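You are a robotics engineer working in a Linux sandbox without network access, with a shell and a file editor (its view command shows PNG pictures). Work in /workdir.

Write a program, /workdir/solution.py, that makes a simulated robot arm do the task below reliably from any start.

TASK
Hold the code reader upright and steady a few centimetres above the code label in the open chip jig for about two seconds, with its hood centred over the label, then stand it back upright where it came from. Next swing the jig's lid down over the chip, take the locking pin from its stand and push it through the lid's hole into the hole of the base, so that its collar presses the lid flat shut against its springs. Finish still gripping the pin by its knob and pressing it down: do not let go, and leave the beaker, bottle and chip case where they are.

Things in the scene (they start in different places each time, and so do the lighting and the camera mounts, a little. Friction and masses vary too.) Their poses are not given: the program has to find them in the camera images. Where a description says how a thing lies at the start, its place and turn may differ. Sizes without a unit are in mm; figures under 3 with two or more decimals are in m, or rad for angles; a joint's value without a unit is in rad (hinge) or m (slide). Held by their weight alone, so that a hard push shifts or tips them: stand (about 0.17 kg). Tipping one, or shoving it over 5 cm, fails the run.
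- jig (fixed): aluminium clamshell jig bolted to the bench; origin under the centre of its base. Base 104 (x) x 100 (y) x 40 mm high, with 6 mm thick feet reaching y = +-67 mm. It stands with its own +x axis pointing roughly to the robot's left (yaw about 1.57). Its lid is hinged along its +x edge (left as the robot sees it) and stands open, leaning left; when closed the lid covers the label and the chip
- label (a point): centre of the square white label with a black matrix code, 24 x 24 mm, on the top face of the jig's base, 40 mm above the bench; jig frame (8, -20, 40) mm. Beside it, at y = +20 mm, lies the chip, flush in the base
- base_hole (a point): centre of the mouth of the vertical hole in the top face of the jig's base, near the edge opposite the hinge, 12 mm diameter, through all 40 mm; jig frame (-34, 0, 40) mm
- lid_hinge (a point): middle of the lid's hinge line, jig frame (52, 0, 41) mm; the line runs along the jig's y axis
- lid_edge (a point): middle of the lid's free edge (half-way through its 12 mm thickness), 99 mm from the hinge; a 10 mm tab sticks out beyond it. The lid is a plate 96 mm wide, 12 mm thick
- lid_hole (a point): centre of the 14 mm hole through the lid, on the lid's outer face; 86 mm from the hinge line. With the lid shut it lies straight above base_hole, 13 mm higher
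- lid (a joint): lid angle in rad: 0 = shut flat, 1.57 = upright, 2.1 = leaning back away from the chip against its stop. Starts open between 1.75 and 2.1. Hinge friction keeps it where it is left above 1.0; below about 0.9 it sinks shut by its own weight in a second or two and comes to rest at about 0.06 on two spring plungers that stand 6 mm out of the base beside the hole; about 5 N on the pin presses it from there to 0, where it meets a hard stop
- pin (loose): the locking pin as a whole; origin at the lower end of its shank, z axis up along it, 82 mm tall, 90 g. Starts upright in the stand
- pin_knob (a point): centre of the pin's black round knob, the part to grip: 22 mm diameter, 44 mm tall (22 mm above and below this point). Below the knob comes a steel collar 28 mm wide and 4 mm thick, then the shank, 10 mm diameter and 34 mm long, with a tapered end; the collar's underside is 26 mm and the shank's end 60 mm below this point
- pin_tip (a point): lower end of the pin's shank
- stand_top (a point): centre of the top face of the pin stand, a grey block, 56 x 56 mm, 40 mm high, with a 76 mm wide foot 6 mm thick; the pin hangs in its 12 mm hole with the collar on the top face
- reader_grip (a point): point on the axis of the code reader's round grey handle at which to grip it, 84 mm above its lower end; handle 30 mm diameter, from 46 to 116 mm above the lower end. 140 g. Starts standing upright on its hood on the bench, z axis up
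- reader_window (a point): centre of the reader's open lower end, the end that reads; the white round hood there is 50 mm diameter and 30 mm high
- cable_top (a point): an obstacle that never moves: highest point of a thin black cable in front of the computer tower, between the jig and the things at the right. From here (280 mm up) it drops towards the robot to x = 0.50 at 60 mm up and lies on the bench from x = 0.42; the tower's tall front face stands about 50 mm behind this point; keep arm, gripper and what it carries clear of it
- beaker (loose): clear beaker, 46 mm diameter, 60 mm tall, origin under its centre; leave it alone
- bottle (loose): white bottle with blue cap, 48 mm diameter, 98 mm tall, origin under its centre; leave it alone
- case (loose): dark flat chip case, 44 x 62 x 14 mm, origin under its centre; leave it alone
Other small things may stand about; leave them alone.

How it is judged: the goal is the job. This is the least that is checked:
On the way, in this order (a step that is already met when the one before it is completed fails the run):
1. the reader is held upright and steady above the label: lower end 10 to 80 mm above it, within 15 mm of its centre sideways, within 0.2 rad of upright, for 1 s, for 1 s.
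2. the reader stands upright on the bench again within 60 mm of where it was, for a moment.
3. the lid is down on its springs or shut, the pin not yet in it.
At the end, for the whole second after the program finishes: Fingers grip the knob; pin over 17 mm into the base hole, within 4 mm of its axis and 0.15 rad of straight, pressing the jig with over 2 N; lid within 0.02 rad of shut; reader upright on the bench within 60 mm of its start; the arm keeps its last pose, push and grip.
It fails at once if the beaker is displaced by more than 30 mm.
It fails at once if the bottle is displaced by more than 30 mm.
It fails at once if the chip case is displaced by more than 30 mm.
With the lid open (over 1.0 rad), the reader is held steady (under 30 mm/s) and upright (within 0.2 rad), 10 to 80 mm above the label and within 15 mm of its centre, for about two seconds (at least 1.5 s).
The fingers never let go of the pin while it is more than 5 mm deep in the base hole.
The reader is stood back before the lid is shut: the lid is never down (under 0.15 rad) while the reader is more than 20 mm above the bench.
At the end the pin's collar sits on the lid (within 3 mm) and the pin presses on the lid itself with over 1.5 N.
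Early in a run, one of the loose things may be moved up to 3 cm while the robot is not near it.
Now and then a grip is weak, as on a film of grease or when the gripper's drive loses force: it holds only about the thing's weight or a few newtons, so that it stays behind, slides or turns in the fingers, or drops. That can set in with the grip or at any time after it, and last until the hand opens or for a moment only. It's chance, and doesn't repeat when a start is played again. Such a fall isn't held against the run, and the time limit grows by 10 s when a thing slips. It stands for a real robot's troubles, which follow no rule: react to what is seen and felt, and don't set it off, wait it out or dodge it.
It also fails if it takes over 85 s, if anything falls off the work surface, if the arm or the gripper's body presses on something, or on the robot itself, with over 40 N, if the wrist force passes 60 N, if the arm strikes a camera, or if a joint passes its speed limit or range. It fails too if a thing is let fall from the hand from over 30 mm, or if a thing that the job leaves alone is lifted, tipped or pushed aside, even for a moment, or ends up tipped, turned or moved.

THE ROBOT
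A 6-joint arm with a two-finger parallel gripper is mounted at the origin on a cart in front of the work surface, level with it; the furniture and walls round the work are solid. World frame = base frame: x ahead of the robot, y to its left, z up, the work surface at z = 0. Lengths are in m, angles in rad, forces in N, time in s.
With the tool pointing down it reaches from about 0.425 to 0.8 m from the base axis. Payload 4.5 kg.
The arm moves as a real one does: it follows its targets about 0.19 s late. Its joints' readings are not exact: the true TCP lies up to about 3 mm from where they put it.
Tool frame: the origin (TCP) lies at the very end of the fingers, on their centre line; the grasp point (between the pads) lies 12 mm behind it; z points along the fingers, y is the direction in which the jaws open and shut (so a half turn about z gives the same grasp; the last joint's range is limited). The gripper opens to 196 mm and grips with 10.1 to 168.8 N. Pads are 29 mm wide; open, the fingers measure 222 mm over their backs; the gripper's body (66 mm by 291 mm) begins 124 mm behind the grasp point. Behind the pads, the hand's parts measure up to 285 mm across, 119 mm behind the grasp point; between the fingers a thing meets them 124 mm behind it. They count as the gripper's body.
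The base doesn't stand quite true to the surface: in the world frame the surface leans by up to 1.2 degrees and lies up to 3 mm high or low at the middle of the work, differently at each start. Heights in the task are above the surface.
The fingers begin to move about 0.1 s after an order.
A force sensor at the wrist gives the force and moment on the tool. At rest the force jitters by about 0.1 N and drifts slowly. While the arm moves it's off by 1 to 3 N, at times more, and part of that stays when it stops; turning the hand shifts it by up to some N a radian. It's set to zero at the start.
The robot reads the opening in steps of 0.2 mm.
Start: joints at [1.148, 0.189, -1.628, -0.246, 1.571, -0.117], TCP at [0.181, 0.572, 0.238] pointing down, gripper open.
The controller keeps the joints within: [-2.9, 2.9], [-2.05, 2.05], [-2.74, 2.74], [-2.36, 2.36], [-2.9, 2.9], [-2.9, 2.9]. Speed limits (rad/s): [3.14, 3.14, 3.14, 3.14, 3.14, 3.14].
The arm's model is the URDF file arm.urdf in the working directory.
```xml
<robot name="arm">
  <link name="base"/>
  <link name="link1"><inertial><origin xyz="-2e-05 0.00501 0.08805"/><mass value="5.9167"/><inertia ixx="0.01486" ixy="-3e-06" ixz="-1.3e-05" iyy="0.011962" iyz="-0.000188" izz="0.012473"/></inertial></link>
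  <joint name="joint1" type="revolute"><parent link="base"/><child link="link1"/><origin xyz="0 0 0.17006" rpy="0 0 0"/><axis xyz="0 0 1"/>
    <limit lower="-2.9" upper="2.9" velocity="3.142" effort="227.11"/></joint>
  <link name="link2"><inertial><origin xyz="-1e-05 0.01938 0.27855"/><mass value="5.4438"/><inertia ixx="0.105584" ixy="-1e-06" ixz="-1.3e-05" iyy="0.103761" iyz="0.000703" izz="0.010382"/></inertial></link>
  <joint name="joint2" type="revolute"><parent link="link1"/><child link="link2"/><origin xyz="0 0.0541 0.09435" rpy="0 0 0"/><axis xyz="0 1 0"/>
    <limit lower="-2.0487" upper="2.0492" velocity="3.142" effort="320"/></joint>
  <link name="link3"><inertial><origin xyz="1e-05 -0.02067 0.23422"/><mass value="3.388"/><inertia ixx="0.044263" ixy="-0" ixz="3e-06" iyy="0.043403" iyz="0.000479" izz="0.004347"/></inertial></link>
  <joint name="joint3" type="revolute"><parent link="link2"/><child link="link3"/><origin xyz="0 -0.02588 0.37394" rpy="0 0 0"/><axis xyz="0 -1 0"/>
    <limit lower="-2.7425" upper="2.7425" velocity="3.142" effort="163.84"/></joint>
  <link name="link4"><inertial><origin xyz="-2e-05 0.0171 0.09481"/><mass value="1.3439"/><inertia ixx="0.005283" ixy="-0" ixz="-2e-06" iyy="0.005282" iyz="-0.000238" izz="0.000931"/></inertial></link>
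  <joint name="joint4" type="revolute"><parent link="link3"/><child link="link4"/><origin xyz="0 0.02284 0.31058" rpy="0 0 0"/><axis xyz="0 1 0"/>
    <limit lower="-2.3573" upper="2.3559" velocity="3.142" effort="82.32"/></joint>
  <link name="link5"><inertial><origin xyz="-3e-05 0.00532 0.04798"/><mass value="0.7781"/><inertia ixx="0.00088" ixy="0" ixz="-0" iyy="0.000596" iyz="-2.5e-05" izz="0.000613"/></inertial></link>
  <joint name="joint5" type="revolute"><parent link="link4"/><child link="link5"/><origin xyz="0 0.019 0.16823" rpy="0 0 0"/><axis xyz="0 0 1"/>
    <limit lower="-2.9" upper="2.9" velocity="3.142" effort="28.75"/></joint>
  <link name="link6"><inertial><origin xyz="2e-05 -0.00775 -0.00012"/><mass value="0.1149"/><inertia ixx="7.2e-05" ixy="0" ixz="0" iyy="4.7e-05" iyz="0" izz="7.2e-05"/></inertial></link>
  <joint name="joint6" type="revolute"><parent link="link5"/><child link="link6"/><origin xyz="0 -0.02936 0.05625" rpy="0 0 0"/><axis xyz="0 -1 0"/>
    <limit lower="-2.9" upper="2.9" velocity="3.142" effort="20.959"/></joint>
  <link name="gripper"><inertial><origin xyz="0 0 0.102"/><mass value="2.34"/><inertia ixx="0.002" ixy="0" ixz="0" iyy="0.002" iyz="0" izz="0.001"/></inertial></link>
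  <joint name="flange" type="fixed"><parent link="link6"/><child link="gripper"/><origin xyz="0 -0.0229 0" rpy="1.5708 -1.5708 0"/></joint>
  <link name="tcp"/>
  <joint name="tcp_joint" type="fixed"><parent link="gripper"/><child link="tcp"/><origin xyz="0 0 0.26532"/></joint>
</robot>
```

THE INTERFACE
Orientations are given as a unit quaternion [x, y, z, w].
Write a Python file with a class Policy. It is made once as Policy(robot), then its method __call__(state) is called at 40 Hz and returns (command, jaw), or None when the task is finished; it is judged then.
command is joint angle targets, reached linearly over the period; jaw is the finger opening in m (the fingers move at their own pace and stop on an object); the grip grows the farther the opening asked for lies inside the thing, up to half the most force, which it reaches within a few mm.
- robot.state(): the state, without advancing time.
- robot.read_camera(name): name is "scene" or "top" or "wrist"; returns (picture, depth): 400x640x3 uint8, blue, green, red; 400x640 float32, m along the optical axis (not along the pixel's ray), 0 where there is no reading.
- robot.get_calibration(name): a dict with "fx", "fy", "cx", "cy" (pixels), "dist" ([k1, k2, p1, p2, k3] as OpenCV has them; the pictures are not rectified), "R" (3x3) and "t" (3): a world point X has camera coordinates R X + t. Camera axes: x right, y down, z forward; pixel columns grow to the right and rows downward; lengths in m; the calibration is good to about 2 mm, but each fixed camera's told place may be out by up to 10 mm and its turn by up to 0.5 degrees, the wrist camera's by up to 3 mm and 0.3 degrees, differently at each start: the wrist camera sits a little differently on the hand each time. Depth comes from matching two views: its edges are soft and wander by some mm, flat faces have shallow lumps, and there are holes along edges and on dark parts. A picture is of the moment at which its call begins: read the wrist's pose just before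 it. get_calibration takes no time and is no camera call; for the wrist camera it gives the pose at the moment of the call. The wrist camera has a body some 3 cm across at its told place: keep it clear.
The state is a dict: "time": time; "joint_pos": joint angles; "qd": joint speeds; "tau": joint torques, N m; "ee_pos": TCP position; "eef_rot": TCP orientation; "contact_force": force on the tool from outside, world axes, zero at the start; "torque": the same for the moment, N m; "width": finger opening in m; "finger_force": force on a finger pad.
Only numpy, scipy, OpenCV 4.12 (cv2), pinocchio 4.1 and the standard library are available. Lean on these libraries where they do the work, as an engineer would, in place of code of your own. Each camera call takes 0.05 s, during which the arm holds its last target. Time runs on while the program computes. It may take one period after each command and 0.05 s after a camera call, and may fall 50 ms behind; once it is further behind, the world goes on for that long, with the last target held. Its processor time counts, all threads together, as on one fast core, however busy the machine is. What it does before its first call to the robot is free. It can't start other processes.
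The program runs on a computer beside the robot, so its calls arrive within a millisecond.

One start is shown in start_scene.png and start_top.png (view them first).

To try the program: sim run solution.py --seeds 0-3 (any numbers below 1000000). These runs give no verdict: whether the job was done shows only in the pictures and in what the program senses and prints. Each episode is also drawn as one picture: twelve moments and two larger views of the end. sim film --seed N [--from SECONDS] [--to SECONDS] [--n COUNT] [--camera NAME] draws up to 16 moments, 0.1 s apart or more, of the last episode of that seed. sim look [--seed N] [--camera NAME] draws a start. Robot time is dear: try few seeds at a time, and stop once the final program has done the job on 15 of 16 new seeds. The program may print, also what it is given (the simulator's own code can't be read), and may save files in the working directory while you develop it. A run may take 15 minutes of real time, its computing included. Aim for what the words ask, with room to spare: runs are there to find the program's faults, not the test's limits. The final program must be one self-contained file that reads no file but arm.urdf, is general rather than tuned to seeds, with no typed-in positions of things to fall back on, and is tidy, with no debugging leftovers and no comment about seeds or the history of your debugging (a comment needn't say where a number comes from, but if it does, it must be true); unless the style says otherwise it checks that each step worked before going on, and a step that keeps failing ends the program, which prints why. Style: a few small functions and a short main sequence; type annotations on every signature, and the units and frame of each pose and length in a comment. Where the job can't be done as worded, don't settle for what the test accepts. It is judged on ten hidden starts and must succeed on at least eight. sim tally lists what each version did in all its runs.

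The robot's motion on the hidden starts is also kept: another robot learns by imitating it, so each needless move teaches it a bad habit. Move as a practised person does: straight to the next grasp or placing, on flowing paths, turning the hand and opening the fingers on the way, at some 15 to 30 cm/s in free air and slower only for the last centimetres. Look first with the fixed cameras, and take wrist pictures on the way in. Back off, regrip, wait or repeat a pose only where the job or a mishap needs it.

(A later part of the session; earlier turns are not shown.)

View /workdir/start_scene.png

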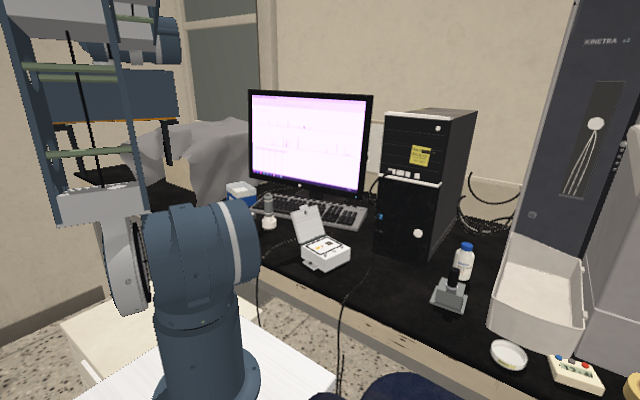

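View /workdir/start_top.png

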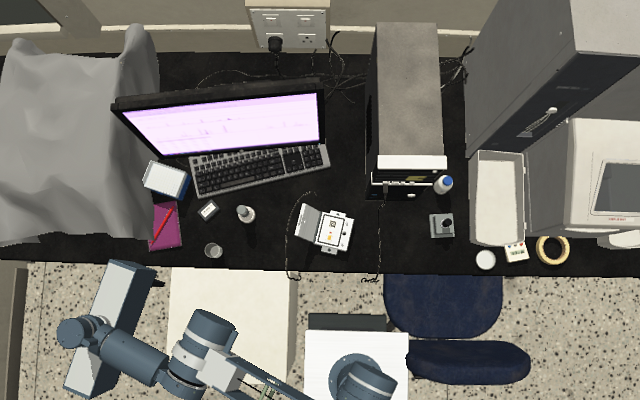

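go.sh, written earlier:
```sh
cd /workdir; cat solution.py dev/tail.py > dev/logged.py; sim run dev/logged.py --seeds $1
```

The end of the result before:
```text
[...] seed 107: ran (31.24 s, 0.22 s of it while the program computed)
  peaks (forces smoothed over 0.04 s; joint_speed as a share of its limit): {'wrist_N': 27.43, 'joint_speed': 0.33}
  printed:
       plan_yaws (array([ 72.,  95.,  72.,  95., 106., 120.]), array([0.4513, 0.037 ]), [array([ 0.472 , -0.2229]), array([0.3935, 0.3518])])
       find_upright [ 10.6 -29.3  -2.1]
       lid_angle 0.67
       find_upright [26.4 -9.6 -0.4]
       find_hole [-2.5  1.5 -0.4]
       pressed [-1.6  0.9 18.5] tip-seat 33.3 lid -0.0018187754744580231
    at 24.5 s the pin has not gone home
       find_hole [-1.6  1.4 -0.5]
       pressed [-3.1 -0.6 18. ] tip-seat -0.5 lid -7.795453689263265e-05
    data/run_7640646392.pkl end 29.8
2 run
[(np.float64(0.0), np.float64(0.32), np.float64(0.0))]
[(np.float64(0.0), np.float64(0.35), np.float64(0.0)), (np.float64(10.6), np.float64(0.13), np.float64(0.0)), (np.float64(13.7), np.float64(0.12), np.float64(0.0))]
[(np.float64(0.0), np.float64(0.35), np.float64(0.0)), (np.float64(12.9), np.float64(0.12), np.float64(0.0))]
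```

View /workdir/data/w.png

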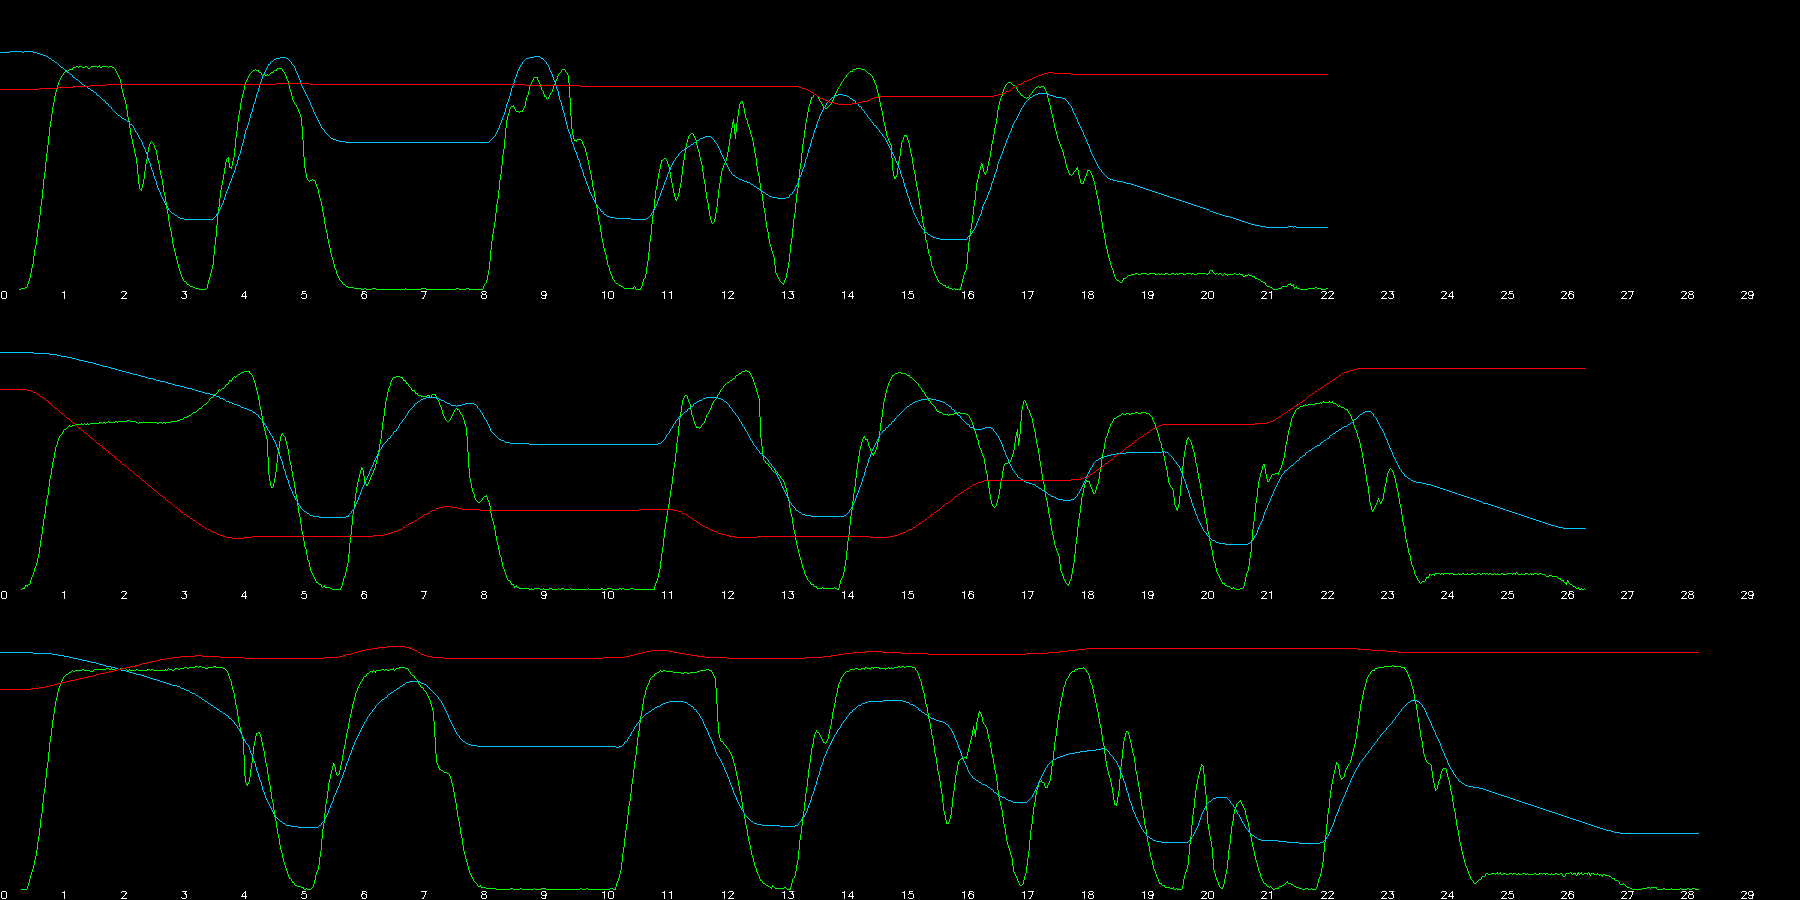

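```bash
cd /workdir && sed -n 1,480p solution.py
```

```bash
cd /workdir && sed -n 481,920p solution.py; cat dev/go.sh
```

```text
"""Read the chip jig's label with the code reader, shut the jig's lid and lock it with the pin.

Lengths are in m, angles in rad, forces in N and times in s. Unless a comment names another frame, points
and poses are in the bench frame: the world frame, tilted and raised so that the bench top is z = 0.
A hand pose is [x, y, z, yaw, tilt] of the TCP. Yaw is the heading of the tool's x axis, on which side the
camera sits; tilt leans the hand from upright towards that side.
A jig pose is [x, y, z, yaw, lid angle] of the jig's origin.
"""
from collections.abc import Callable, Generator
from dataclasses import dataclass, field, replace
from itertools import product
from typing import Any

import cv2
import numpy as np
import pinocchio as pin
from scipy import ndimage
from scipy.interpolate import BPoly, BSpline
from scipy.optimize import least_squares, minimize
from scipy.spatial.distance import cdist
from scipy.spatial.transform import Rotation

Array = np.ndarray
Range = tuple[float, float]
Steps = Generator[None, None, Any]  # a piece of motion: yields once per control period

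cv2.setNumThreads(1)

DT = 0.025  # s, control period
TRIES = 5  # attempts at a step before giving up
Z = np.array([0, 0, 1.0])
UP = np.array([0, 0, 1.0, 0, 0])  # upwards, as a change of hand pose
POSE_SCALE = np.array([1, 1, 1, 0.15, 0.3])  # m of path that a unit of each hand pose entry counts for

WORK_LOW, WORK_HIGH = np.array([0.33, -0.33]), np.array([0.63, 0.55])  # m, xy corners of the area searched
WORK_MIDDLE = np.append((WORK_LOW + WORK_HIGH) / 2, 0)
CELL, MAP_ORIGIN, MAP_SHAPE = 0.005, np.array([0.05, -0.65]), (160, 300)  # height maps: m, xy in m, cells
LAYER, LAYERS = 0.01, 48  # m, height step of the free-room maps, and their number

# m, jig frame
LABEL = np.array([0.008, -0.020, 0.040])
HINGE = np.array([0.052, 0, 0.041])
LID_HOLE = np.array([-0.034, 0, 0.058])  # with the lid resting on its springs
PIN_SEAT = np.array([-0.034, 0, 0.019])  # the pin's tip when its collar holds the lid shut
SPRUNG = 0.06  # rad, lid angle on the springs
READ_GAP, READ_TIME = 0.035, 2.0  # m from label to hood; s
MOST_SLIDE = 0.01  # m that a thing may slide in the fingers without needing a fresh grip
FIRM_GRIP = 45.0  # N on a pad; about half of a sound grip
PRESS = 16.0  # N on the pin at the end


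class Failure(Exception):
    """A step did not work; the message says why."""


@dataclass(frozen=True, eq=False)
class Thing:
    """A round thing to be carried. Heights are in m above its lower end, along its axis."""
    name: str
    profile: Array  # outline as rows of (radius, height), from the centre of the top downwards
    grip: float  # height of the TCP when gripping
    on_jig: Array  # m, jig frame: its lower end if it slips out of the fingers over its place on the jig

    @property
    def height(self) -> float:
        return self.profile[0, 1]

    @property
    def radius(self) -> float:
        return self.profile[1, 0]  # m, where it is gripped

    @property
    def opening(self) -> float:
        return 2 * self.radius + 0.04  # m between the fingers as they come down on it


READER = Thing("reader", np.array([(0, 116), (15, 116), (15, 46), (25, 30), (25, 0)]) / 1000, 0.072, LABEL)
PIN = Thing("pin", np.array([(0, 82), (11, 82), (11, 38), (14, 38), (14, 34), (5, 34), (5, 0)]) / 1000, 0.044,
            LID_HOLE - 0.034 * Z)
PIN_IN_STAND = 0.006  # m from the bench to the pin's tip


@dataclass
class Stance:
    """Where a round thing is: its lower end (m) and the unit axis towards its top, in one frame."""
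    foot: Array
    axis: Array


@dataclass
class View:
    """One depth picture."""
    points: Array  # m
    sound: Array  # whether each point is on a surface, not one of the strays that trail from edges
    eye: Array  # m, the camera's place
    tool: pin.SE3  # the tool's pose at that moment


@dataclass
class Scene:
    """What is known about the bench."""
    clutter: Array  # m, points on everything but the jig, the reader and the pin
    cable: Array  # m, points along the top of the cable
    jig: Array  # jig pose
    feet: dict[Thing, Array]  # m, each thing's lower end when it last stood somewhere
    regripped: set[Thing] = field(default_factory=set)  # things that have had a fresh grip
    yaws: dict[str, float] = field(default_factory=dict)  # rad, the hand's planned yaw at each stop


# ---------------------------------------------------------------- seeing

def apply(frame: pin.SE3, points: Array) -> Array:
    """Rows of points (m) given in a frame, in that frame's parent."""
    return points @ frame.rotation.T.astype(points.dtype) + frame.translation.astype(points.dtype)


def pitch(angle: float) -> Array:
    """The rotation about y by an angle (rad)."""
    return pin.exp3(np.array([0.0, angle, 0.0]))


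def within(points: Array, low: Array, high: Array) -> Array:
    """The points between two xy corners (m)."""
    return points[np.all((points[:, :2] > low) & (points[:, :2] < high), axis=1)]


def near(points: Array, centre: Array, reach: float) -> Array:
    """The points within reach (m) of a centre, seen from above."""
    return points[np.hypot(points[:, 0] - centre[0], points[:, 1] - centre[1]) < reach]


def cells(points: Array) -> tuple[Array, Array]:
    """Map row and column of each point (m)."""
    index = np.floor((points[..., :2] - MAP_ORIGIN) / CELL).astype(int)
    return np.clip(index[..., 0], 0, MAP_SHAPE[0] - 1), np.clip(index[..., 1], 0, MAP_SHAPE[1] - 1)


def height_map(points: Array) -> Array:
    """The greatest height (m) of the points in each map cell; -1 where there are none."""
    heights = np.full(MAP_SHAPE, -1, np.float32)
    np.maximum.at(heights, cells(points), points[:, 2].astype(np.float32))
    return heights


def bench_plane(points: Array) -> Array:
    """The bench top among points (m, world frame): its slopes along x and y, and its height (m) at the middle."""
    low = within(points[::5], WORK_LOW + 0.03, WORK_HIGH)
    low = low[abs(low[:, 2]) < 0.04]
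    terms = np.c_[low[:, :2] - WORK_MIDDLE[:2], np.ones(len(low))]
    plane = np.array([0, 0, np.percentile(low[:, 2], 35)])
    for tolerance in (0.01, 0.006, 0.003, 0.003):
        on = abs(terms @ plane - low[:, 2]) < tolerance
        plane = np.linalg.lstsq(terms[on], low[on, 2])[0]
    return plane


def plane_frame(plane: Array) -> pin.SE3:
    """The frame, in the world frame, that has a plane from bench_plane as z = 0."""
    turn = pin.exp3(np.array([plane[1], -plane[0], 0]))
    return pin.SE3(turn, WORK_MIDDLE + [0, 0, plane[2]] - turn @ WORK_MIDDLE)


def map_offset(fixed: Array, wrist: Array) -> Array:
    """The level shift (m) that lays a fixed camera's points on those of the better calibrated wrist camera."""
    seen = height_map(within(wrist[wrist[:, 2] < 0.2], WORK_LOW - 0.08, WORK_HIGH + 0.12))
    known = height_map(fixed)
    known = np.clip(np.where(known > -1, known, ndimage.maximum_filter(known, 3)), -0.02, 0.1)
    i, j = np.nonzero(seen > -1)
    heights, shifts = np.clip(seen[i, j], -0.02, 0.1), np.array(list(product(range(-5, 6), repeat=2)))
    misfit = np.array([np.minimum(abs(known[i - a, j - b] - heights), 0.015).mean() for a, b in shifts])
    return np.append(CELL * np.average(shifts, axis=0, weights=np.exp(-20 * misfit / misfit.min())), 0)


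def box_distance(points: Array, centre: tuple[float, ...], half: tuple[float, ...]) -> Array:
    """Signed distance (m) of points from a box with this centre and half size (m, the points' frame)."""
    over = abs(points - centre) - half
    return np.linalg.norm(np.maximum(over, 0), axis=1) + np.minimum(over.max(axis=1), 0)


def jig_frame(jig: Array) -> pin.SE3:
    """The jig's frame at a jig pose."""
    return pin.SE3(pin.exp3(np.array([0, 0, jig[3]])), jig[:3].copy())


def jig_distance(jig: Array, points: Array, eye: Array) -> Array:
    """Signed distance (m) of points from the jig. The lid is made thick away from the eye (m), so that the face
    seen cannot be mistaken for the hidden one."""
    local = apply(jig_frame(jig).inverse(), points)
    swing = pitch(jig[4])
    from_inside = ((jig_frame(jig).actInv(eye) - HINGE) @ swing)[2] < 0.006
    base = box_distance(local, (0, 0, 0.01), (0.052, 0.050, 0.03))
    lid = box_distance((local - HINGE) @ swing, (-0.0495, 0, 0.02 if from_inside else -0.008), (0.0495, 0.048, 0.02))
    return np.where(abs(base) < abs(lid), base, lid)


def fit_jig(points: Array, eye: Array, guess: Array) -> Array | None:
    """The pose of the open jig that fits points (m) seen from eye (m), near a guessed pose."""
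    points = points[(points[:, 2] > 0.025) & (points[:, 2] < 0.16)]
    points = near(points, guess, 0.17).astype(float)
    points = points[abs(jig_distance(guess, points, eye)) < 0.02]
    if len(points) < 600:
        return None
    points = points[::len(points) // 600]
    scale = np.array([1, 1, 1, 15, 15.0])
    fit = least_squares(lambda jig: np.append(jig_distance(jig, points, eye), 0.3 * (jig - guess) / scale), guess,
                        loss="soft_l1", f_scale=0.002, x_scale=scale, max_nfev=15, ftol=1e-3)
    return fit.x if np.median(abs(fit.fun)) < 0.003 else None


def lid_angle(points: Array, jig: Array) -> float | None:
    """The lid's angle (rad) from points (m) on its outer face."""
    x, y, z = (apply(jig_frame(jig).inverse(), near(points, jig, 0.17)) - HINGE).T
    reach = np.hypot(x, z)
    on = (abs(y) < 0.04) & (reach > 0.03) & (reach < 0.1) & (z > 0.009)
    return float(np.median(np.arctan2(z[on], -x[on]) - np.arcsin(0.012 / reach[on]))) if on.sum() > 100 else None


def away_from_hand(view: View, load: Thing | None = None, held: Stance | None = None) -> Array:
    """The picture's sound points (m) without the fingers and without a load held so in the tool frame."""
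    local = apply(view.tool.inverse(), view.points)
    keep = view.sound & ((local[:, 2] > 0.005) | (abs(local[:, 0]) > 0.025))
    if load:
        close = np.flatnonzero(keep & (abs(local[:, 1]) < 0.04) & (abs(local[:, 0]) < 0.1))
        keep[close] = thing_distance(load, held, local[close]) > 0.008
    return view.points[keep]


def blobs(points: Array) -> list[Array]:
    """Split points into the heaps that stand apart when seen from above."""
    filled = ndimage.binary_closing(height_map(points) > -1, np.ones((2, 2)))
    labels, count = ndimage.label(ndimage.binary_opening(filled, np.ones((3, 3))))
    owner = labels[cells(points)]
    return [points[owner == k] for k in range(1, count + 1) if np.sum(owner == k) > 40]


def top_of(blob: Array) -> Array:
    """Middle (m) of a heap's highest face."""
    return np.median(blob[blob[:, 2] > np.percentile(blob[:, 2], 97) - 0.008], axis=0)


def thing_distance(thing: Thing, stance: Stance, points: Array) -> Array:
    """Signed distance (m) of points from a thing's surface; stance and points share a frame."""
    offset = points - stance.foot
    along = offset @ stance.axis
    flat = np.c_[np.linalg.norm(offset - np.outer(along, stance.axis), axis=1), along][:, None] - thing.profile[:-1]
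    edges = np.diff(thing.profile, axis=0)
    share = np.clip((flat * edges).sum(axis=2) / (edges ** 2).sum(axis=1), 0, 1)
    gaps = np.linalg.norm(flat - share[..., None] * edges, axis=2)
    outward = flat[..., 1] * edges[:, 0] - flat[..., 0] * edges[:, 1]
    nearest = np.arange(len(points)), gaps.argmin(axis=1)
    return np.copysign(gaps[nearest], outward[nearest])


def fit_thing(points: Array, thing: Thing, guess: Stance, turning: bool) -> tuple[Stance, float]:
    """Fit a thing to points (m, any frame) by shifting it and, if turning, by turning it about that frame's y axis.

    Returns its stance, and the share of the points that lie on it.
    """
    points = points[::max(1, len(points) // 300)].astype(float)

    def stance(change: Array) -> Stance:
        axis = pitch(change[3] / 0.04) @ guess.axis if turning else guess.axis  # the turn is in m at a 0.04 m lever
        return Stance(guess.foot + change[:3] + thing.grip * (guess.axis - axis), axis)

    fit = least_squares(lambda change: thing_distance(thing, stance(change), points), np.zeros(4 if turning else 3),
                        loss="soft_l1", f_scale=0.0007, x_scale=0.005, max_nfev=15, ftol=1e-3)
    return stance(fit.x), float(np.mean(abs(fit.fun) < 0.002))


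def find_upright(view: View, thing: Thing, guess: Array) -> Array | None:
    """The lower end (m) of the thing, if it stands within about 0.06 m of this guess."""
    points = near(away_from_hand(view), guess, 0.085)
    top = guess[2] + thing.height
    feet = []
    for blob in blobs(points[abs(points[:, 2] - top) < 0.02]):
        centre = top_of(blob)
        upper = near(points[points[:, 2] > top - 0.035], centre, thing.radius + 0.012)
        stance, share = fit_thing(upper, thing, Stance(centre - thing.height * Z, Z), turning=False)
        if share > 0.7 and abs(stance.foot[2] - guess[2]) < 0.01:
            feet.append(stance.foot)
    return min(feet, key=lambda foot: np.linalg.norm(foot - guess), default=None)


def neighbours(view: View, place: Array) -> Array:
    """Points (m) on the things that stand close round a place (m)."""
    points = near(away_from_hand(view), place, 0.11)
    return points[(cdist(points[:, :2], [place[:2]])[:, 0] > 0.045) & (points[:, 2] > 0.05) & (points[:, 2] < 0.12)]


def find_held(view: View, thing: Thing, last: Stance) -> Stance | None:
    """The thing between the fingers, in the tool frame, allowing for a slide or a turn since it was last seen."""
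    local = apply(view.tool.inverse(), near(view.points, view.tool.translation, 0.1))
    local = local[(abs(local[:, 1]) < 0.6 * thing.radius) & (abs(local[:, 2] + 0.01) < 0.05)]
    pads, sample = np.array([0, 0, -0.012]), local[::max(1, len(local) // 150)]
    guesses = [Stance(pads + turn @ (last.foot - slide * last.axis - pads), turn @ last.axis)
               for turn in map(pitch, (0, -0.2, 0.2)) for slide in np.arange(-0.01, 0.045, 0.005)]
    guess = max(guesses, key=lambda stance: np.sum(abs(thing_distance(thing, stance, sample)) < 0.003))
    gripped_part = (local - guess.foot) @ guess.axis > thing.profile[2, 1] + 0.002  # the rest is blurred by edges
    local = local[gripped_part & (abs(thing_distance(thing, guess, local)) < 0.008)]
    if len(local) < 60:
        return None
    stance, share = fit_thing(local, thing, guess, turning=True)
    if np.linalg.norm(stance.axis - last.axis) < 0.05:  # rad; so small a turn is lost in the depth's noise
        middle = thing.height - 0.015
        stance = Stance(stance.foot + middle * (stance.axis - last.axis), last.axis)
    return stance if share > 0.7 else None


def find_hole(view: View, jig: Array) -> Array | None:
    """Centre (m) of the mouth of the hole in the lowered lid: the disc through which the camera sees deeper."""
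    lid = jig_frame(jig) * pin.SE3(pitch(SPRUNG), LID_HOLE)  # on its face, at the hole
    local, eye = apply(lid.inverse(), near(view.points, jig, 0.1)), lid.actInv(view.eye)
    face = near(local[abs(local[:, 2]) < 0.007], np.array([0.015, 0]), 0.025)
    if len(face) < 200:
        return None
    level = np.median(face[:, 2])
    local = local[local[:, 2] < level + 0.004]
    crossing = eye[:2] + (local - eye)[:, :2] * (level - eye[2]) / (local[:, 2:] - eye[2])  # of ray and face
    close = np.linalg.norm(crossing, axis=1) < 0.021
    deep = np.clip((level - local[close, 2]) / 0.003 - 1, -1, 1)  # -1 on the face, 1 well below it
    centres = np.mgrid[-0.01:0.0101:0.0005, -0.01:0.0101:0.0005].reshape(2, -1).T
    radius = cdist(centres, crossing[close])
    inside = np.clip((0.0068 - radius) / 0.0015, -1, 1) * (radius < 0.011)
    score = np.maximum(inside, 0) @ deep + np.minimum(inside, 0) @ np.maximum(deep, 0)
    best = radius[score.argmax()]
    hole, rim = deep[best < 0.006], deep[(best > 0.008) & (best < 0.011)]
    if len(hole) < 25 or hole.mean() < 0.7 or len(rim) < 40 or rim.mean() > -0.5:
        return None
    return lid.act(np.append(np.average(centres, axis=0, weights=np.exp((score - score.max()) / 1.5)), level))


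def pick_blob(found: list[Array], name: str, length: Range, height: Range, median: Range) -> Array:
    """The heap whose length, top height and median height (m) lie in the given ranges."""
    fits = [blob for blob in found if height[0] < top_of(blob)[2] < height[1]
            and length[0] < np.sqrt(12 * np.linalg.eigvalsh(np.cov(blob[:, :2].T))[1]) < length[1]
            and median[0] < np.median(blob[:, 2]) < median[1]]
    if not fits:
        raise Failure(f"the {name} is not to be seen")
    return max(fits, key=lambda blob: np.sum(abs(blob[:, 2] - np.mean(height)) < 0.006))


def find_cable(points: Array) -> Array:
    """Points (m) along the top of the cable, from its plug in the tower's face out to where it drops."""
    tall = within(points[points[:, 2] > 0.18], WORK_LOW, WORK_HIGH)
    face = np.percentile(tall[tall[:, 2] > 0.33, 0], 3)
    plug = tall[tall[:, 0] < face - 0.012]
    if len(plug) == 0:
        raise Failure("the cable is not to be seen")
    return np.linspace([face - 0.055, np.median(plug[:, 1]), 0.29], [face, np.median(plug[:, 1]), 0.29], 20)


def survey(view: View, correction: pin.SE3) -> Scene:
    """Find everything in the top camera's picture, taken with the arm off the bench."""
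    points = apply(correction, view.points)
    points = points[(points[:, 2] > 0.01) & (points[:, 0] > np.where(points[:, 2] > 0.2, 0.38, 0.3))]
    found = blobs(within(points[(points[:, 2] > 0.025) & (points[:, 2] < 0.16)], WORK_LOW, WORK_HIGH))
    body = pick_blob(found, "jig", (0.11, 0.22), (0.1, 0.16), (0.03, 0.06))
    base, lid = body[body[:, 2] < 0.05].mean(axis=0), body[body[:, 2] > 0.08].mean(axis=0)
    jig = fit_jig(body, view.eye, np.array([*base[:2], 0, np.arctan2(lid[1] - base[1], lid[0] - base[0]), 1.9]))
    if jig is None:
        raise Failure("the jig's shape does not fit the picture")
    reader = top_of(pick_blob(found, "reader", (0.02, 0.06), (0.106, 0.126), (0.045, 0.1)))
    knob = top_of(pick_blob(found, "pin", (0.045, 0.08), (0.07, 0.1), (0.03, 0.055)))
    taken = abs(jig_distance(jig, points, view.eye)) < 0.02
    taken |= cdist(points[:, :2], [reader[:2], knob[:2]]).min(axis=1) < 0.045
    feet = {READER: np.append(reader[:2], 0), PIN: np.append(knob[:2], PIN_IN_STAND)}
    return Scene(points[~taken | (points[:, 2] > 0.17)], find_cable(points), jig, feet)


# ---------------------------------------------------------------- planning

def tool_frame(pose: Array) -> pin.SE3:
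    """The tool's frame at a hand pose."""
    return pin.SE3(Rotation.from_euler("ZYX", [pose[3], pose[4], np.pi]).as_matrix(), pose[:3].copy())


def usual_grip(thing: Thing) -> Stance:
    """A thing's stance in the tool frame when it is gripped straight from above."""
    return Stance(thing.grip * Z, -Z)


def holding_pose(held: Stance, foot: Array, yaw: float) -> Array:
    """The hand pose that puts a thing, held so in the tool frame, upright with its lower end at foot (m)."""
    pose = np.array([0, 0, 0, yaw, np.arctan2(-held.axis[0], -held.axis[2])])
    pose[:3] = foot - tool_frame(pose).rotation @ held.foot
    return pose


def jig_points(jig: Array) -> Array:
    """Points (m) on top of the jig's base and lid."""
    sheet = np.mgrid[-0.108:0.001:0.004, -0.05:0.051:0.004, 0:1].reshape(3, -1).T
    lid = (sheet + 0.012 * Z) @ pitch(jig[4]).T
    return apply(jig_frame(jig), np.vstack([sheet, lid]) + HINGE)


def room_map(scene: Scene, wanted: Thing) -> Array:
    """For each height layer and map cell, the level distance (m) to anything that tall, the wanted thing apart."""
    tops = np.array([foot + thing.height * Z for thing, foot in scene.feet.items() if thing is not wanted])
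    heights = np.maximum.reduce([ndimage.grey_opening(ndimage.grey_closing(height_map(scene.clutter), 2), 2),
                                 ndimage.maximum_filter(height_map(scene.cable), (1, 3)),
                                 ndimage.maximum_filter(height_map(tops), 11),
                                 height_map(jig_points(scene.jig))])
    free = [(heights < max(k * LAYER, 0.02)).astype(np.uint8) for k in range(LAYERS)]
    distances = np.array([cv2.distanceTransform(layer, cv2.DIST_L2, 5) for layer in free])  # cells
    return np.minimum(CELL * (distances - 0.5), 0.09)


def hand_shape(jaw: float, hanging: float = 0.0) -> Array:
    """The hand as upright columns: rows of tool x, tool y, height of the lower end above the TCP, radius (m).

    jaw is the opening, and hanging how far a carried thing reaches below the TCP (m).
    """
    body = [(0, y, 0.131, 0.033) for y in np.linspace(-0.113, 0.113, 7)]
    corners = [(x, y, 0.131, 0.008) for x in (-0.027, 0.027) for y in (-0.14, 0.14)]
    fingers = [(0, side * (jaw / 2 + 0.006), 0, 0.016) for side in (-1, 1)]
    camera_and_wrist = [(0.07, 0, 0.228, 0.02), (0, 0, 0.27, 0.05)]
    return np.array(body + corners + fingers + camera_and_wrist + [(0, 0, -hanging, 0.025 if hanging else 0)])


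def crowding(room: Array, shape: Array, poses: Array) -> Array:
    """Cost of near-upright hand poses: rises as the hand comes within 0.04 m of something or the arm nears a limit."""
    x, y, z, yaw, _ = np.moveaxis(poses[..., None], -2, 0)
    ahead, aside, lower_end, radius = shape.T
    index = [(z + lower_end - 0.023) / LAYER,
             (x + ahead * np.cos(yaw) - aside * np.sin(yaw) - MAP_ORIGIN[0]) / CELL - 0.5,
             (y + ahead * np.sin(yaw) + aside * np.cos(yaw) - MAP_ORIGIN[1]) / CELL - 0.5]
    gaps = ndimage.map_coordinates(room, index, order=1, mode="nearest") - radius
    cramp, body = (np.maximum(0.04 - gaps, 0) / 0.015) ** 3, lower_end > 0
    twisted = np.maximum(abs(yaw - np.arctan2(y, x)) - 2.72, 0)  # rad, of the last joint
    folded = np.maximum(0.39 - np.hypot(x, y), 0)  # m, too near the base
    strain = 100 * twisted + (folded / 0.035) ** 3
    return cramp[..., body].max(axis=-1) + cramp[..., ~body].max(axis=-1, initial=0) + strain[..., 0]


def choose_yaws(yaw: float, stops: list[tuple[Array, Array, Array]]) -> list[float]:
    """A yaw for each stop (room map, hand shape, TCP places in m) that keeps clear with little turning in all."""
    options = np.arange(-3.5, 3.8, 0.05)
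    turn = abs(options[:, None] - options)
    cost, came_from = abs(options - yaw), []
    for room, shape, places in stops:
        poses = np.array([[[*place, option, 0] for place in np.atleast_2d(places)] for option in options])
        onward = (cost + crowding(room, shape, poses).max(axis=1))[:, None] + turn + 0.05 * turn ** 2
        came_from.append(onward.argmin(axis=0))
        cost = onward.min(axis=0)
    chosen = [int(cost.argmin())]
    for step in reversed(came_from):
        chosen.append(step[chosen[-1]])
    return list(options[chosen[:0:-1]])


def clearest(room: Array, shape: Array, pose: Array) -> Array:
    """The hand pose, turned a little if it has become cramped since its yaw was planned."""
    turns = np.linspace(-0.6, 0.6, 25)
    poses = pose + np.outer(turns, [0, 0, 0, 1, 0])
    return poses[np.argmin(crowding(room, shape, poses) + 6 * abs(turns))]


def curve(controls: Array, count: int) -> Array:
    """Samples of the Bezier curve with these control points (first axis)."""
    return BPoly(np.asarray(controls, float)[:, None], [0, 1])(np.linspace(0, 1, count))


def route(room: Array, shape: Array, start: Array, end: Array, rising: bool = True) -> Array:
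    """Hand poses along a short, smooth and clear arch between two hand poses, which comes down on the end."""
    ease = min(0.028, np.linalg.norm((end - start) * POSE_SCALE) / 8) * UP
    middle = start + np.outer([0.08, 0.28, 0.5, 0.72, 0.92], end - start) + 2 * ease
    controls = np.array([start, start + rising * ease, *middle, end + ease, end])
    spline = BSpline(np.r_[0, 0, 0, np.linspace(0, 1, 7), 1, 1, 1], np.eye(9), 3)

    def paths(shifts: Array, count: int) -> Array:
        """A path for each row of shifts (in 0.02 m of path) of the middle control points' x, y, z and yaw."""
        moves = np.pad(0.02 * shifts.reshape(-1, 5, 4) / POSE_SCALE[:4], ((0, 0), (2, 2), (0, 1)))
        return spline(np.linspace(0, 1, count)) @ (controls + moves)

    def cost(shifts: Array) -> Array:
        poses = paths(shifts, 43)
        steps = np.diff(poses, axis=1) * POSE_SCALE
        load_near_edge = np.maximum(WORK_LOW[0] + 0.04 - poses[:, 1:, 0], 0) * (shape[-1, 3] > 0)
        weight = 1 + 3 * crowding(room, shape, poses[:, 1:]) + 20 * load_near_edge
        bending = (np.diff(steps, axis=1) ** 2).sum(axis=(1, 2))
```

```text
        return (np.linalg.norm(steps, axis=2) * weight).sum(axis=1) + 250 * bending

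    def cost_and_slope(shifts: Array) -> tuple[float, Array]:
        costs = cost(shifts + 0.01 * np.eye(21, 20, -1))
        return costs[0], (costs[1:] - costs[0]) / 0.01

    trials = np.array([np.outer([0.6, 1, 1, 1, 0.6], [-pull, 0, lift, turn]).ravel()
                       for pull, lift, turn in product((0, 2.5, 5, 7.5), (0, 2, 4, 6), (-4, 0, 4))])
    best = minimize(cost_and_slope, trials[cost(trials).argmin()], jac=True, method="L-BFGS-B",
                    options={"maxfun": 40, "ftol": 1e-4})
    path = paths(best.x, 150)[0]
    if crowding(room, shape[shape[:, 2] > 0], path).max() > 12:  # the hand's body would pass within about 6 mm
        raise Failure(f"there is no clear way to {end.round(3)}")
    return path


def pace(path: Array, speed: float) -> Array:
    """One hand pose per control period along a path: up to speed (m/s), easing in, out and round bends."""
    along = np.append(0, np.cumsum(np.linalg.norm(np.diff(path, axis=0) * POSE_SCALE, axis=1) + 1e-9))
    marks = np.linspace(0, along[-1], max(8, int(along[-1] / 0.003)))
    even = np.array([np.interp(marks, along, column) for column in path.T]).T
    bend = np.linalg.norm(np.gradient(np.gradient(even[:, :3], marks, axis=0), marks, axis=0), axis=1)
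    limit = np.minimum(speed ** 2, 1.2 / np.maximum(bend, 1e-6))  # squared speed; 1.2 m/s2 in bends
    limit[[0, -1]] = 0
    ahead = marks - marks[:, None]
    speeds = np.sqrt((limit + 2 * ahead * np.where(ahead > 0, 0.45, -0.7)).min(axis=1))  # m/s2 braking, starting
    times = np.append(0, np.cumsum(2 * np.diff(marks) / (speeds[1:] + speeds[:-1])))
    ticks = np.arange(-DT, times[-1] + 3 * DT, DT)
    poses = np.array([np.interp(ticks, times, column) for column in even.T]).T
    return ndimage.uniform_filter1d(poses, 5, axis=0, mode="nearest")


def lid_stroke(jig: Array) -> Array:
    """TCP places (m) that drop behind the open lid and sweep it over to about 0.6 rad, from where it sinks."""
    behind = 0.045 - 0.105 * np.cos(min(jig[4] + 0.1, 2.1))
    controls = [(behind, 0, 0.11), (behind, 0, 0.062), (behind - 0.02, 0, 0.066), (0, 0, 0.072),
                (-0.025, 0, 0.066), (-0.04, 0, 0.05)]  # m from the hinge, jig axes
    return apply(jig_frame(jig), curve(controls, 40) + HINGE)


def plan_yaws(scene: Scene, yaw: float) -> dict[str, float]:
    """The hand's yaw at each stop of the job, starting from this one."""
    jig, reader, pin_foot = jig_frame(scene.jig), scene.feet[READER], scene.feet[PIN]
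    room = room_map(replace(scene, jig=scene.jig - UP), PIN)  # the jig, sunk, does not count
    at_reader = (room_map(scene, READER), hand_shape(READER.opening), reader + READER.grip * Z)
    stops = {"reader": at_reader,
             "label": (room, hand_shape(0), jig.act(LABEL) + (READ_GAP + READER.grip) * Z),
             "home": at_reader,
             "lid": (room, hand_shape(0), lid_stroke(scene.jig)[::13]),
             "pin": (room, hand_shape(PIN.opening), pin_foot + PIN.grip * Z),
             "hole": (room, hand_shape(0), jig.act(PIN_SEAT) + PIN.grip * Z)}
    return dict(zip(stops, choose_yaws(yaw, list(stops.values()))))


# ---------------------------------------------------------------- the arm

class Arm:
    """Streams hand poses to the robot, and gives its senses in the bench frame."""

    def __init__(self, robot: Any) -> None:
        self.model = pin.buildModelFromUrdf("arm.urdf")
        self.data, self.tcp = self.model.createData(), self.model.getFrameId("tcp")
        self.robot, self.state = robot, robot.state()
        self.rays: dict[str, Array] = {}  # per camera: each pixel's ray at depth 1, camera frame
        self.bench = pin.SE3.Identity()  # the bench frame in the world frame
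        self.joints, self.jaw = np.array(self.state["joint_pos"]), self.state["width"]  # as ordered: rad, m
        self.pose = self.hand_pose()  # as ordered
        self.queue = np.empty((0, 5))  # hand poses still to be ordered
        self.load: Thing | None = None
        self.held: Stance | None = None  # the load's stance, tool frame
        self.weakened = False  # whether the grip has been weak since the load was last looked at

    def tool(self) -> pin.SE3:
        """The tool's measured frame."""
        return self.bench.actInv(pin.XYZQUATToSE3(np.append(self.state["ee_pos"], self.state["eef_rot"])))

    def hand_pose(self) -> Array:
        """The measured hand pose."""
        tool = self.tool()
        return np.append(tool.translation, Rotation.from_matrix(tool.rotation).as_euler("ZYX")[:2])

    def raised(self, height: float) -> Array:
        """The ordered hand pose, moved straight up if the TCP is below this height (m)."""
        return self.pose + max(height - self.pose[2], 0) * UP

    def slide(self) -> float:
        """How far (m) the load has slid out of the fingers from its usual grip."""
        return self.held.foot[2] - self.load.grip

    def force(self) -> Array:
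        """The force (N) on the tool."""
        return self.bench.rotation.T @ self.state["contact_force"]

    def look(self, camera: str = "wrist") -> View:
        """Take a depth picture."""
        self.state = self.robot.state()
        lens = self.robot.get_calibration(camera)
        depth = self.robot.read_camera(camera)[1]
        if camera not in self.rays:
            pixels = np.indices(depth.shape, np.float32)[::-1].reshape(2, -1).T.copy()
            matrix = np.array([[lens["fx"], 0, lens["cx"]], [0, lens["fy"], lens["cy"]], [0, 0, 1]])
            flat = cv2.undistortPoints(pixels[:, None], matrix, np.asarray(lens["dist"]))
            self.rays[camera] = cv2.convertPointsToHomogeneous(flat)[:, 0]
        seen = np.flatnonzero(depth > 0.15)  # m; anything nearer is the gripper's own body
        frame = self.bench.actInv(pin.SE3(np.array(lens["R"]), np.array(lens["t"])).inverse())
        window = np.ones((3, 3))
        jump = cv2.dilate(depth, window) - cv2.erode(np.where(depth > 0, depth, np.inf), window)  # m
        points = apply(frame, self.rays[camera][seen] * depth.reshape(-1, 1)[seen])
        return View(points, jump.ravel()[seen] < 0.015, frame.translation.copy(), self.tool())

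    def solve(self, pose: Array, joints: Array) -> Array:
        """Joint angles for a hand pose, by Newton steps from nearby ones."""
        target = self.bench * tool_frame(pose)
        for _ in range(3):
            jacobian = pin.computeFrameJacobian(self.model, self.data, joints, self.tcp)
            pin.framesForwardKinematics(self.model, self.data, joints)
            joints = joints + np.linalg.solve(jacobian, pin.log6(self.data.oMf[self.tcp].actInv(target)).vector)
        return joints

    def step(self, pose: Array) -> Steps:
        """Order a hand pose for one period, then feel whether the load is still there."""
        joints = self.solve(pose, self.joints)
        if np.any(abs(joints) > self.model.upperPositionLimit - 0.01) or max(abs(joints - self.joints)) > 3.0 * DT:
            raise Failure(f"the arm cannot follow to {pose.round(3)}")
        self.joints, self.pose = joints, pose.copy()
        yield
        self.weakened |= self.load is not None and self.state["finger_force"] < FIRM_GRIP
        if self.load and self.state["width"] < 2 * self.load.radius - 0.006:
            name, self.load = self.load.name, None
            raise Failure(f"the {name} has slipped out of the fingers")

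    def wait(self, seconds: float, until: Callable[[], bool] = lambda: False) -> Steps:
        """Hold the ordered pose for this long, or until the condition is met."""
        for _ in range(round(seconds / DT)):
            if until():
                return
            yield from self.step(self.pose)

    def settle(self, tolerance: float) -> Steps:
        """Let the TCP catch up to within tolerance (m) of its order."""
        yield from self.wait(1.0, lambda: np.linalg.norm(self.tool().translation - self.pose[:3]) < tolerance)

    def plan(self, *path: Array, speed: float = 0.28) -> None:
        """Queue a move through hand poses, at up to speed (m/s)."""
        self.queue = pace(np.vstack([self.pose, *path]), speed)

    def aim(self, goal: Array) -> None:
        """Bend the queued move smoothly so that it ends at this hand pose."""
        change = goal - self.queue[-1]
        ticks = 8 + int(np.linalg.norm(change * POSE_SCALE) / 0.003)
        self.queue = np.pad(self.queue, ((0, max(0, ticks - len(self.queue))), (0, 0)), mode="edge")
        share = np.minimum(np.arange(1, len(self.queue) + 1) / ticks, 1)
        self.queue += np.outer(share ** 2 * (3 - 2 * share), change)

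    def remaining(self) -> float:
        """How far (m) the rest of the queued move gets from its end."""
        return np.linalg.norm(self.queue[:, :3] - self.queue[-1:, :3], axis=1).max(initial=0)

    def run(self, left: float = 0.0, gone: float = np.inf) -> Steps:
        """Go on with the queued move until only left (m) of it remains, or for the length gone (m)."""
        while len(self.queue) and gone > 0 and self.remaining() >= left:
            pose, self.queue = self.queue[0], self.queue[1:]
            gone -= np.linalg.norm(pose[:3] - self.pose[:3])
            yield from self.step(pose)


# ---------------------------------------------------------------- handling

def check_hold(arm: Arm) -> Steps:
    """Take a wrist picture and note how the load sits in the fingers now. Returns the picture."""
    view = arm.look()
    held = find_held(view, arm.load, arm.held)
    if held is None:
        yield from arm.wait(0.3)  # if it has gone, the fingers shut meanwhile
        raise Failure(f"the {arm.load.name} is not to be seen in the fingers")
    arm.held, arm.weakened = held, False
    return view


def take(arm: Arm, scene: Scene, thing: Thing) -> Steps:
    """Go to the upright thing, correcting the aim on the way down, and grip it."""
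    foot, shape = scene.feet[thing], hand_shape(thing.opening)
    away = np.linalg.norm(foot[:2] - arm.pose[:2])  # m
    goal = holding_pose(usual_grip(thing), foot, scene.yaws[thing.name] if away > 0.05 else arm.pose[3])
    start = arm.raised(foot[2] + thing.height + 0.025)
    arm.jaw = thing.opening
    if away > 0.015:
        arm.plan(route(room_map(scene, thing), shape, start, goal + 0.07 * UP, rising=start[2] > arm.pose[2]), goal)
        yield from arm.run(left=0.07)
    else:
        arm.plan(start)
        yield from arm.run()
        yield from arm.settle(0.005)
    view = arm.look()
    foot = find_upright(view, thing, foot)
    if foot is None:
        raise Failure(f"the {thing.name} does not stand where it should")
    scene.feet[thing] = foot
    room = room_map(replace(scene, clutter=np.vstack([scene.clutter, neighbours(view, foot)])), thing)
    goal = clearest(room, shape, holding_pose(usual_grip(thing), foot, goal[3]))
    if away > 0.015 and np.linalg.norm((goal - arm.queue[-1]) * POSE_SCALE) < 0.013:
        arm.aim(goal)
    else:  # get over it before going on down
        above = goal + max(arm.pose[2] - goal[2], 0.07) * UP
        arm.plan(curve([arm.pose, above, above, above, goal], 30), speed=0.15)
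    yield from arm.run()
    yield from close_on(arm, thing, foot)


def close_on(arm: Arm, thing: Thing, foot: Array) -> Steps:
    """Close the fingers on the thing that stands between them with its lower end at foot (m)."""
    yield from arm.settle(0.005)
    arm.jaw = 2 * thing.radius - 0.015
    yield from arm.wait(0.6, lambda: arm.state["finger_force"] > FIRM_GRIP)
    if abs(arm.state["width"] - 2 * thing.radius) > 0.004:
        raise Failure(f"the fingers have not closed on the {thing.name}")
    tool = arm.tool()
    arm.load, arm.weakened = thing, False
    arm.held = Stance(tool.actInv(foot) * (1, 0, 1), tool.rotation.T @ Z)  # the pads centre it in y


def let_go(arm: Arm, scene: Scene) -> Steps:
    """Open the fingers, and note where the load is left."""
    thing = arm.load
    scene.feet[thing] = arm.tool().act(arm.held.foot)
    arm.load, arm.jaw = None, thing.opening
    yield from arm.wait(0.5, lambda: arm.state["width"] > 2 * thing.radius + 0.01)


def renew_grip(arm: Arm, scene: Scene, rest: float) -> Steps:
    """If the load has slid far, or for the first time is weakly held, lower it straight down until its lower end is
    at the height rest (m) and grip it afresh. Returns whether that was needed."""
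    thing, slid = arm.load, arm.slide()
    if slid < MOST_SLIDE and (arm.state["finger_force"] > FIRM_GRIP or thing in scene.regripped):
        return False
    scene.regripped.add(thing)
    arm.plan(arm.pose - (tool_frame(arm.pose).act(arm.held.foot)[2] - rest - 0.001) * UP, speed=0.12)
    yield from arm.run()
    yield from arm.settle(0.002)
    yield from let_go(arm, scene)
    scene.feet[thing][2] = rest
    arm.plan(arm.pose - (arm.pose[2] - rest - thing.grip) * UP, speed=0.12)
    yield from arm.run()
    yield from close_on(arm, thing, scene.feet[thing])
    return True


def lift_off(arm: Arm, scene: Scene) -> Steps:
    """Go the first, upright centimetres of a queued move, and stop to see to the grip if it gives."""
    yield from arm.run(gone=0.045)
    felt = arm.weakened
    yield from check_hold(arm)
    if felt or arm.slide() > 0.005:
        yield from arm.settle(0.008)
        yield from check_hold(arm)
        if (yield from renew_grip(arm, scene, scene.feet[arm.load][2])):
            raise Failure(f"the {arm.load.name} needed a fresh grip")
        arm.plan(arm.queue)


def carry(arm: Arm, scene: Scene, foot: Array, yaw: float, lead_in: Array, left: float) -> Steps:
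    """Carry the load upright towards foot (m), last straight from foot + lead_in (m), until only left (m) remains."""
    thing = arm.load
    goal = holding_pose(arm.held, foot, yaw)
    last, start = goal + np.append(lead_in, (0, 0)), arm.raised(scene.feet[thing][2] + thing.grip + 0.05)
    if np.linalg.norm(goal[:2] - arm.pose[:2]) < 0.02 and abs(yaw - arm.pose[3]) < 0.1:  # already over the place
        arm.plan(arm.raised(last[2]), last, goal, speed=0.15)
    else:
        arm.plan(route(room_map(scene, thing), hand_shape(2 * thing.radius, arm.held.foot[2]), start, last), goal)
        if start[2] > arm.pose[2] + 0.04:
            yield from lift_off(arm, scene)
            arm.aim(holding_pose(arm.held, foot, yaw))
    while arm.remaining() >= left:
        yield from arm.run(left, gone=0.05)
        if arm.weakened:
            yield from check_hold(arm)
            arm.aim(holding_pose(arm.held, foot, yaw))


def press(arm: Arm, seat: float) -> Steps:
    """Lower the pin, giving way sideways, until it presses steadily; its tip should then be at the height seat (m)."""
    zero, steady = arm.force(), 0.0  # N, s
    for _ in range(round(10 / DT)):
        force, tool = arm.force() - zero, arm.tool()
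        steady = steady + DT if abs(force[2] - PRESS) < 4 else 0.0
        if steady > 0.3:
            return
        to_go, touching = tool.act(arm.held.foot)[2] - seat, force[2] > 8
        speed = min(np.clip(0.003 + 3 * to_go, 0.007, 0.02), (PRESS - force[2]) * (0.0005 if touching else 0.002))
        give = 0.0004 * force[:2] * (np.linalg.norm(force[:2]) > 2)  # m/s
        pose = arm.pose + DT * np.array([*give, -speed, 0, 0])
        if touching:  # drop the lead that the order has built up over the arm
            pose[2] = max(pose[2], tool.translation[2] - 0.0018)
        yield from arm.step(pose)
    raise Failure("the pin does not come to rest")


def handle(arm: Arm, scene: Scene, thing: Thing, action: Callable[[], Steps] | None = None) -> Steps:
    """Get the thing in hand, if it is not, and do the action with it; after a mishap, try again."""
    for _ in range(TRIES):
        try:
            if arm.load is None:
                yield from take(arm, scene, thing)
            if action:
                yield from action()
            return
        except Failure as failure:
            print(f"at {arm.state['time']:.1f} s {failure}")
        on_jig = jig_frame(scene.jig).act(thing.on_jig)
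        if arm.load is None and np.linalg.norm(on_jig[:2] - arm.pose[:2]) < 0.04:
            scene.feet[thing] = on_jig
    raise Failure(f"a step with the {thing.name} failed {TRIES} times")


# ---------------------------------------------------------------- the job

def look_round(arm: Arm) -> Scene:
    """Set the bench frame, find everything with the top camera and plan the hand's yaws."""
    top, wrist = arm.look("top"), arm.look()  # still in the world frame
    top_plane, wrist_plane = bench_plane(top.points), bench_plane(wrist.points)
    level = plane_frame(top_plane).inverse()
    shift = map_offset(apply(level, top.points), apply(plane_frame(wrist_plane).inverse(), wrist.points))
    arm.bench = plane_frame(np.append((top_plane + wrist_plane)[:2], wrist_plane[2]) / 2)
    arm.pose = arm.hand_pose()
    scene = survey(top, pin.SE3(np.eye(3), shift) * level)
    scene.yaws = plan_yaws(scene, arm.pose[3])
    return scene


def read_label(arm: Arm, scene: Scene) -> Steps:
    """Bring the reader over the label and hold it still there."""
    yaw = scene.yaws["label"]
    yield from carry(arm, scene, jig_frame(scene.jig).act(LABEL) + READ_GAP * Z, yaw, 0.02 * Z, left=0.04)
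    for left in (0.04, 0.01):
        yield from arm.run(left)
        view = yield from check_hold(arm)
        jig = fit_jig(away_from_hand(view, READER, arm.held), view.eye, scene.jig)
        if jig is not None:
            break
    else:
        raise Failure("the jig is not to be seen from the wrist")
    scene.jig, label = jig, jig_frame(jig).act(LABEL)
    arm.aim(holding_pose(arm.held, label + READ_GAP * Z, yaw))
    yield from arm.run()
    yield from arm.settle(0.002)
    until, steady = arm.state["time"] + READ_TIME, True
    while steady and arm.state["time"] < until:
        yield from arm.wait(0.2)
        view = yield from check_hold(arm)
        steady = np.linalg.norm(view.tool.act(arm.held.foot) - label - READ_GAP * Z) < MOST_SLIDE
    yield from renew_grip(arm, scene, label[2])
    if not steady:
        raise Failure("the reader has shifted in the fingers")


def stand_back(arm: Arm, scene: Scene, home: Array) -> Steps:
    """Stand the reader with its lower end at home (m), let go and see that it stands."""
    yaw, foot = scene.yaws["home"], home + 0.0005 * Z
    yield from carry(arm, scene, foot, yaw, 0.03 * Z, left=0.06)
    yield from check_hold(arm)
    arm.aim(holding_pose(arm.held, foot, yaw))
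    yield from arm.run()
    yield from arm.settle(0.0012)
    yield from let_go(arm, scene)
    view = arm.look()
    standing = find_held(view, READER, arm.held)
    if standing is None or (view.tool.rotation @ standing.axis)[2] < 0.98:
        raise Failure("the reader is not left standing")


def shut_lid(arm: Arm, scene: Scene) -> Steps:
    """Sweep the lid over with the closed fingers."""
    stroke = np.array([[*place, scene.yaws["lid"], 0] for place in lid_stroke(scene.jig)])
    for _ in range(TRIES):
        arm.plan(route(room_map(scene, READER), hand_shape(0.03), arm.pose + 0.06 * UP, stroke[0]), stroke)
        yield from arm.run(gone=0.11)
        arm.jaw = 0.0
        yield from arm.run()
        yield from arm.settle(0.008)
        angle = lid_angle(away_from_hand(arm.look()), scene.jig)
        if angle is not None and angle < 0.85:
            scene.jig[4] = SPRUNG
            return
    raise Failure(f"the lid has not swung over in {TRIES} tries")


def lock_lid(arm: Arm, scene: Scene) -> Steps:
    """Bring the pin over the hole in the lid and press it home."""
    yaw = scene.yaws["hole"]
    lead_in = np.array([-0.012 * np.cos(yaw), -0.012 * np.sin(yaw), 0.06])  # m; lets the camera see past the collar
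    yield from carry(arm, scene, jig_frame(scene.jig).act(LID_HOLE) + 0.005 * Z, yaw, lead_in, left=0.045)
    for left in (0.045, 0.025):
        yield from arm.run(left)
        view = yield from check_hold(arm)
        hole = find_hole(view, scene.jig)
        if hole is not None:
            break
    else:
        raise Failure("the hole in the lowered lid is not to be seen")
    arm.aim(holding_pose(arm.held, hole + 0.005 * Z, yaw))
    yield from arm.run()
    yield from arm.settle(0.002)
    seat = hole[2] + PIN_SEAT[2] - LID_HOLE[2]
    yield from press(arm, seat)
    view = yield from check_hold(arm)
    if view.tool.act(arm.held.foot)[2] > seat + 0.002:
        raise Failure("the pin has not gone home")


def job(arm: Arm) -> Steps:
    """The whole task."""
    scene = look_round(arm)
    yield from handle(arm, scene, READER)
    home = scene.feet[READER].copy()
    yield from handle(arm, scene, READER, lambda: read_label(arm, scene))
    yield from handle(arm, scene, READER, lambda: stand_back(arm, scene, home))
    yield from shut_lid(arm, scene)
    yield from handle(arm, scene, PIN, lambda: lock_lid(arm, scene))


class Policy:
    """Runs the job one control period at a time."""

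    def __init__(self, robot: Any) -> None:
        self.arm = Arm(robot)
        self.steps = job(self.arm)

    def __call__(self, state: dict[str, Any]) -> tuple[Array, float] | None:
        """Joint targets (rad) and finger opening (m), or None when the job is done or cannot go on."""
        self.arm.state = state
        try:
            next(self.steps)
        except StopIteration:
            return None
        except Failure as failure:
            print("stopped:", failure)
            return None
        return self.arm.joints, self.arm.jaw
cd /workdir; cat solution.py dev/tail.py > dev/logged.py; sim run dev/logged.py --seeds $1
```

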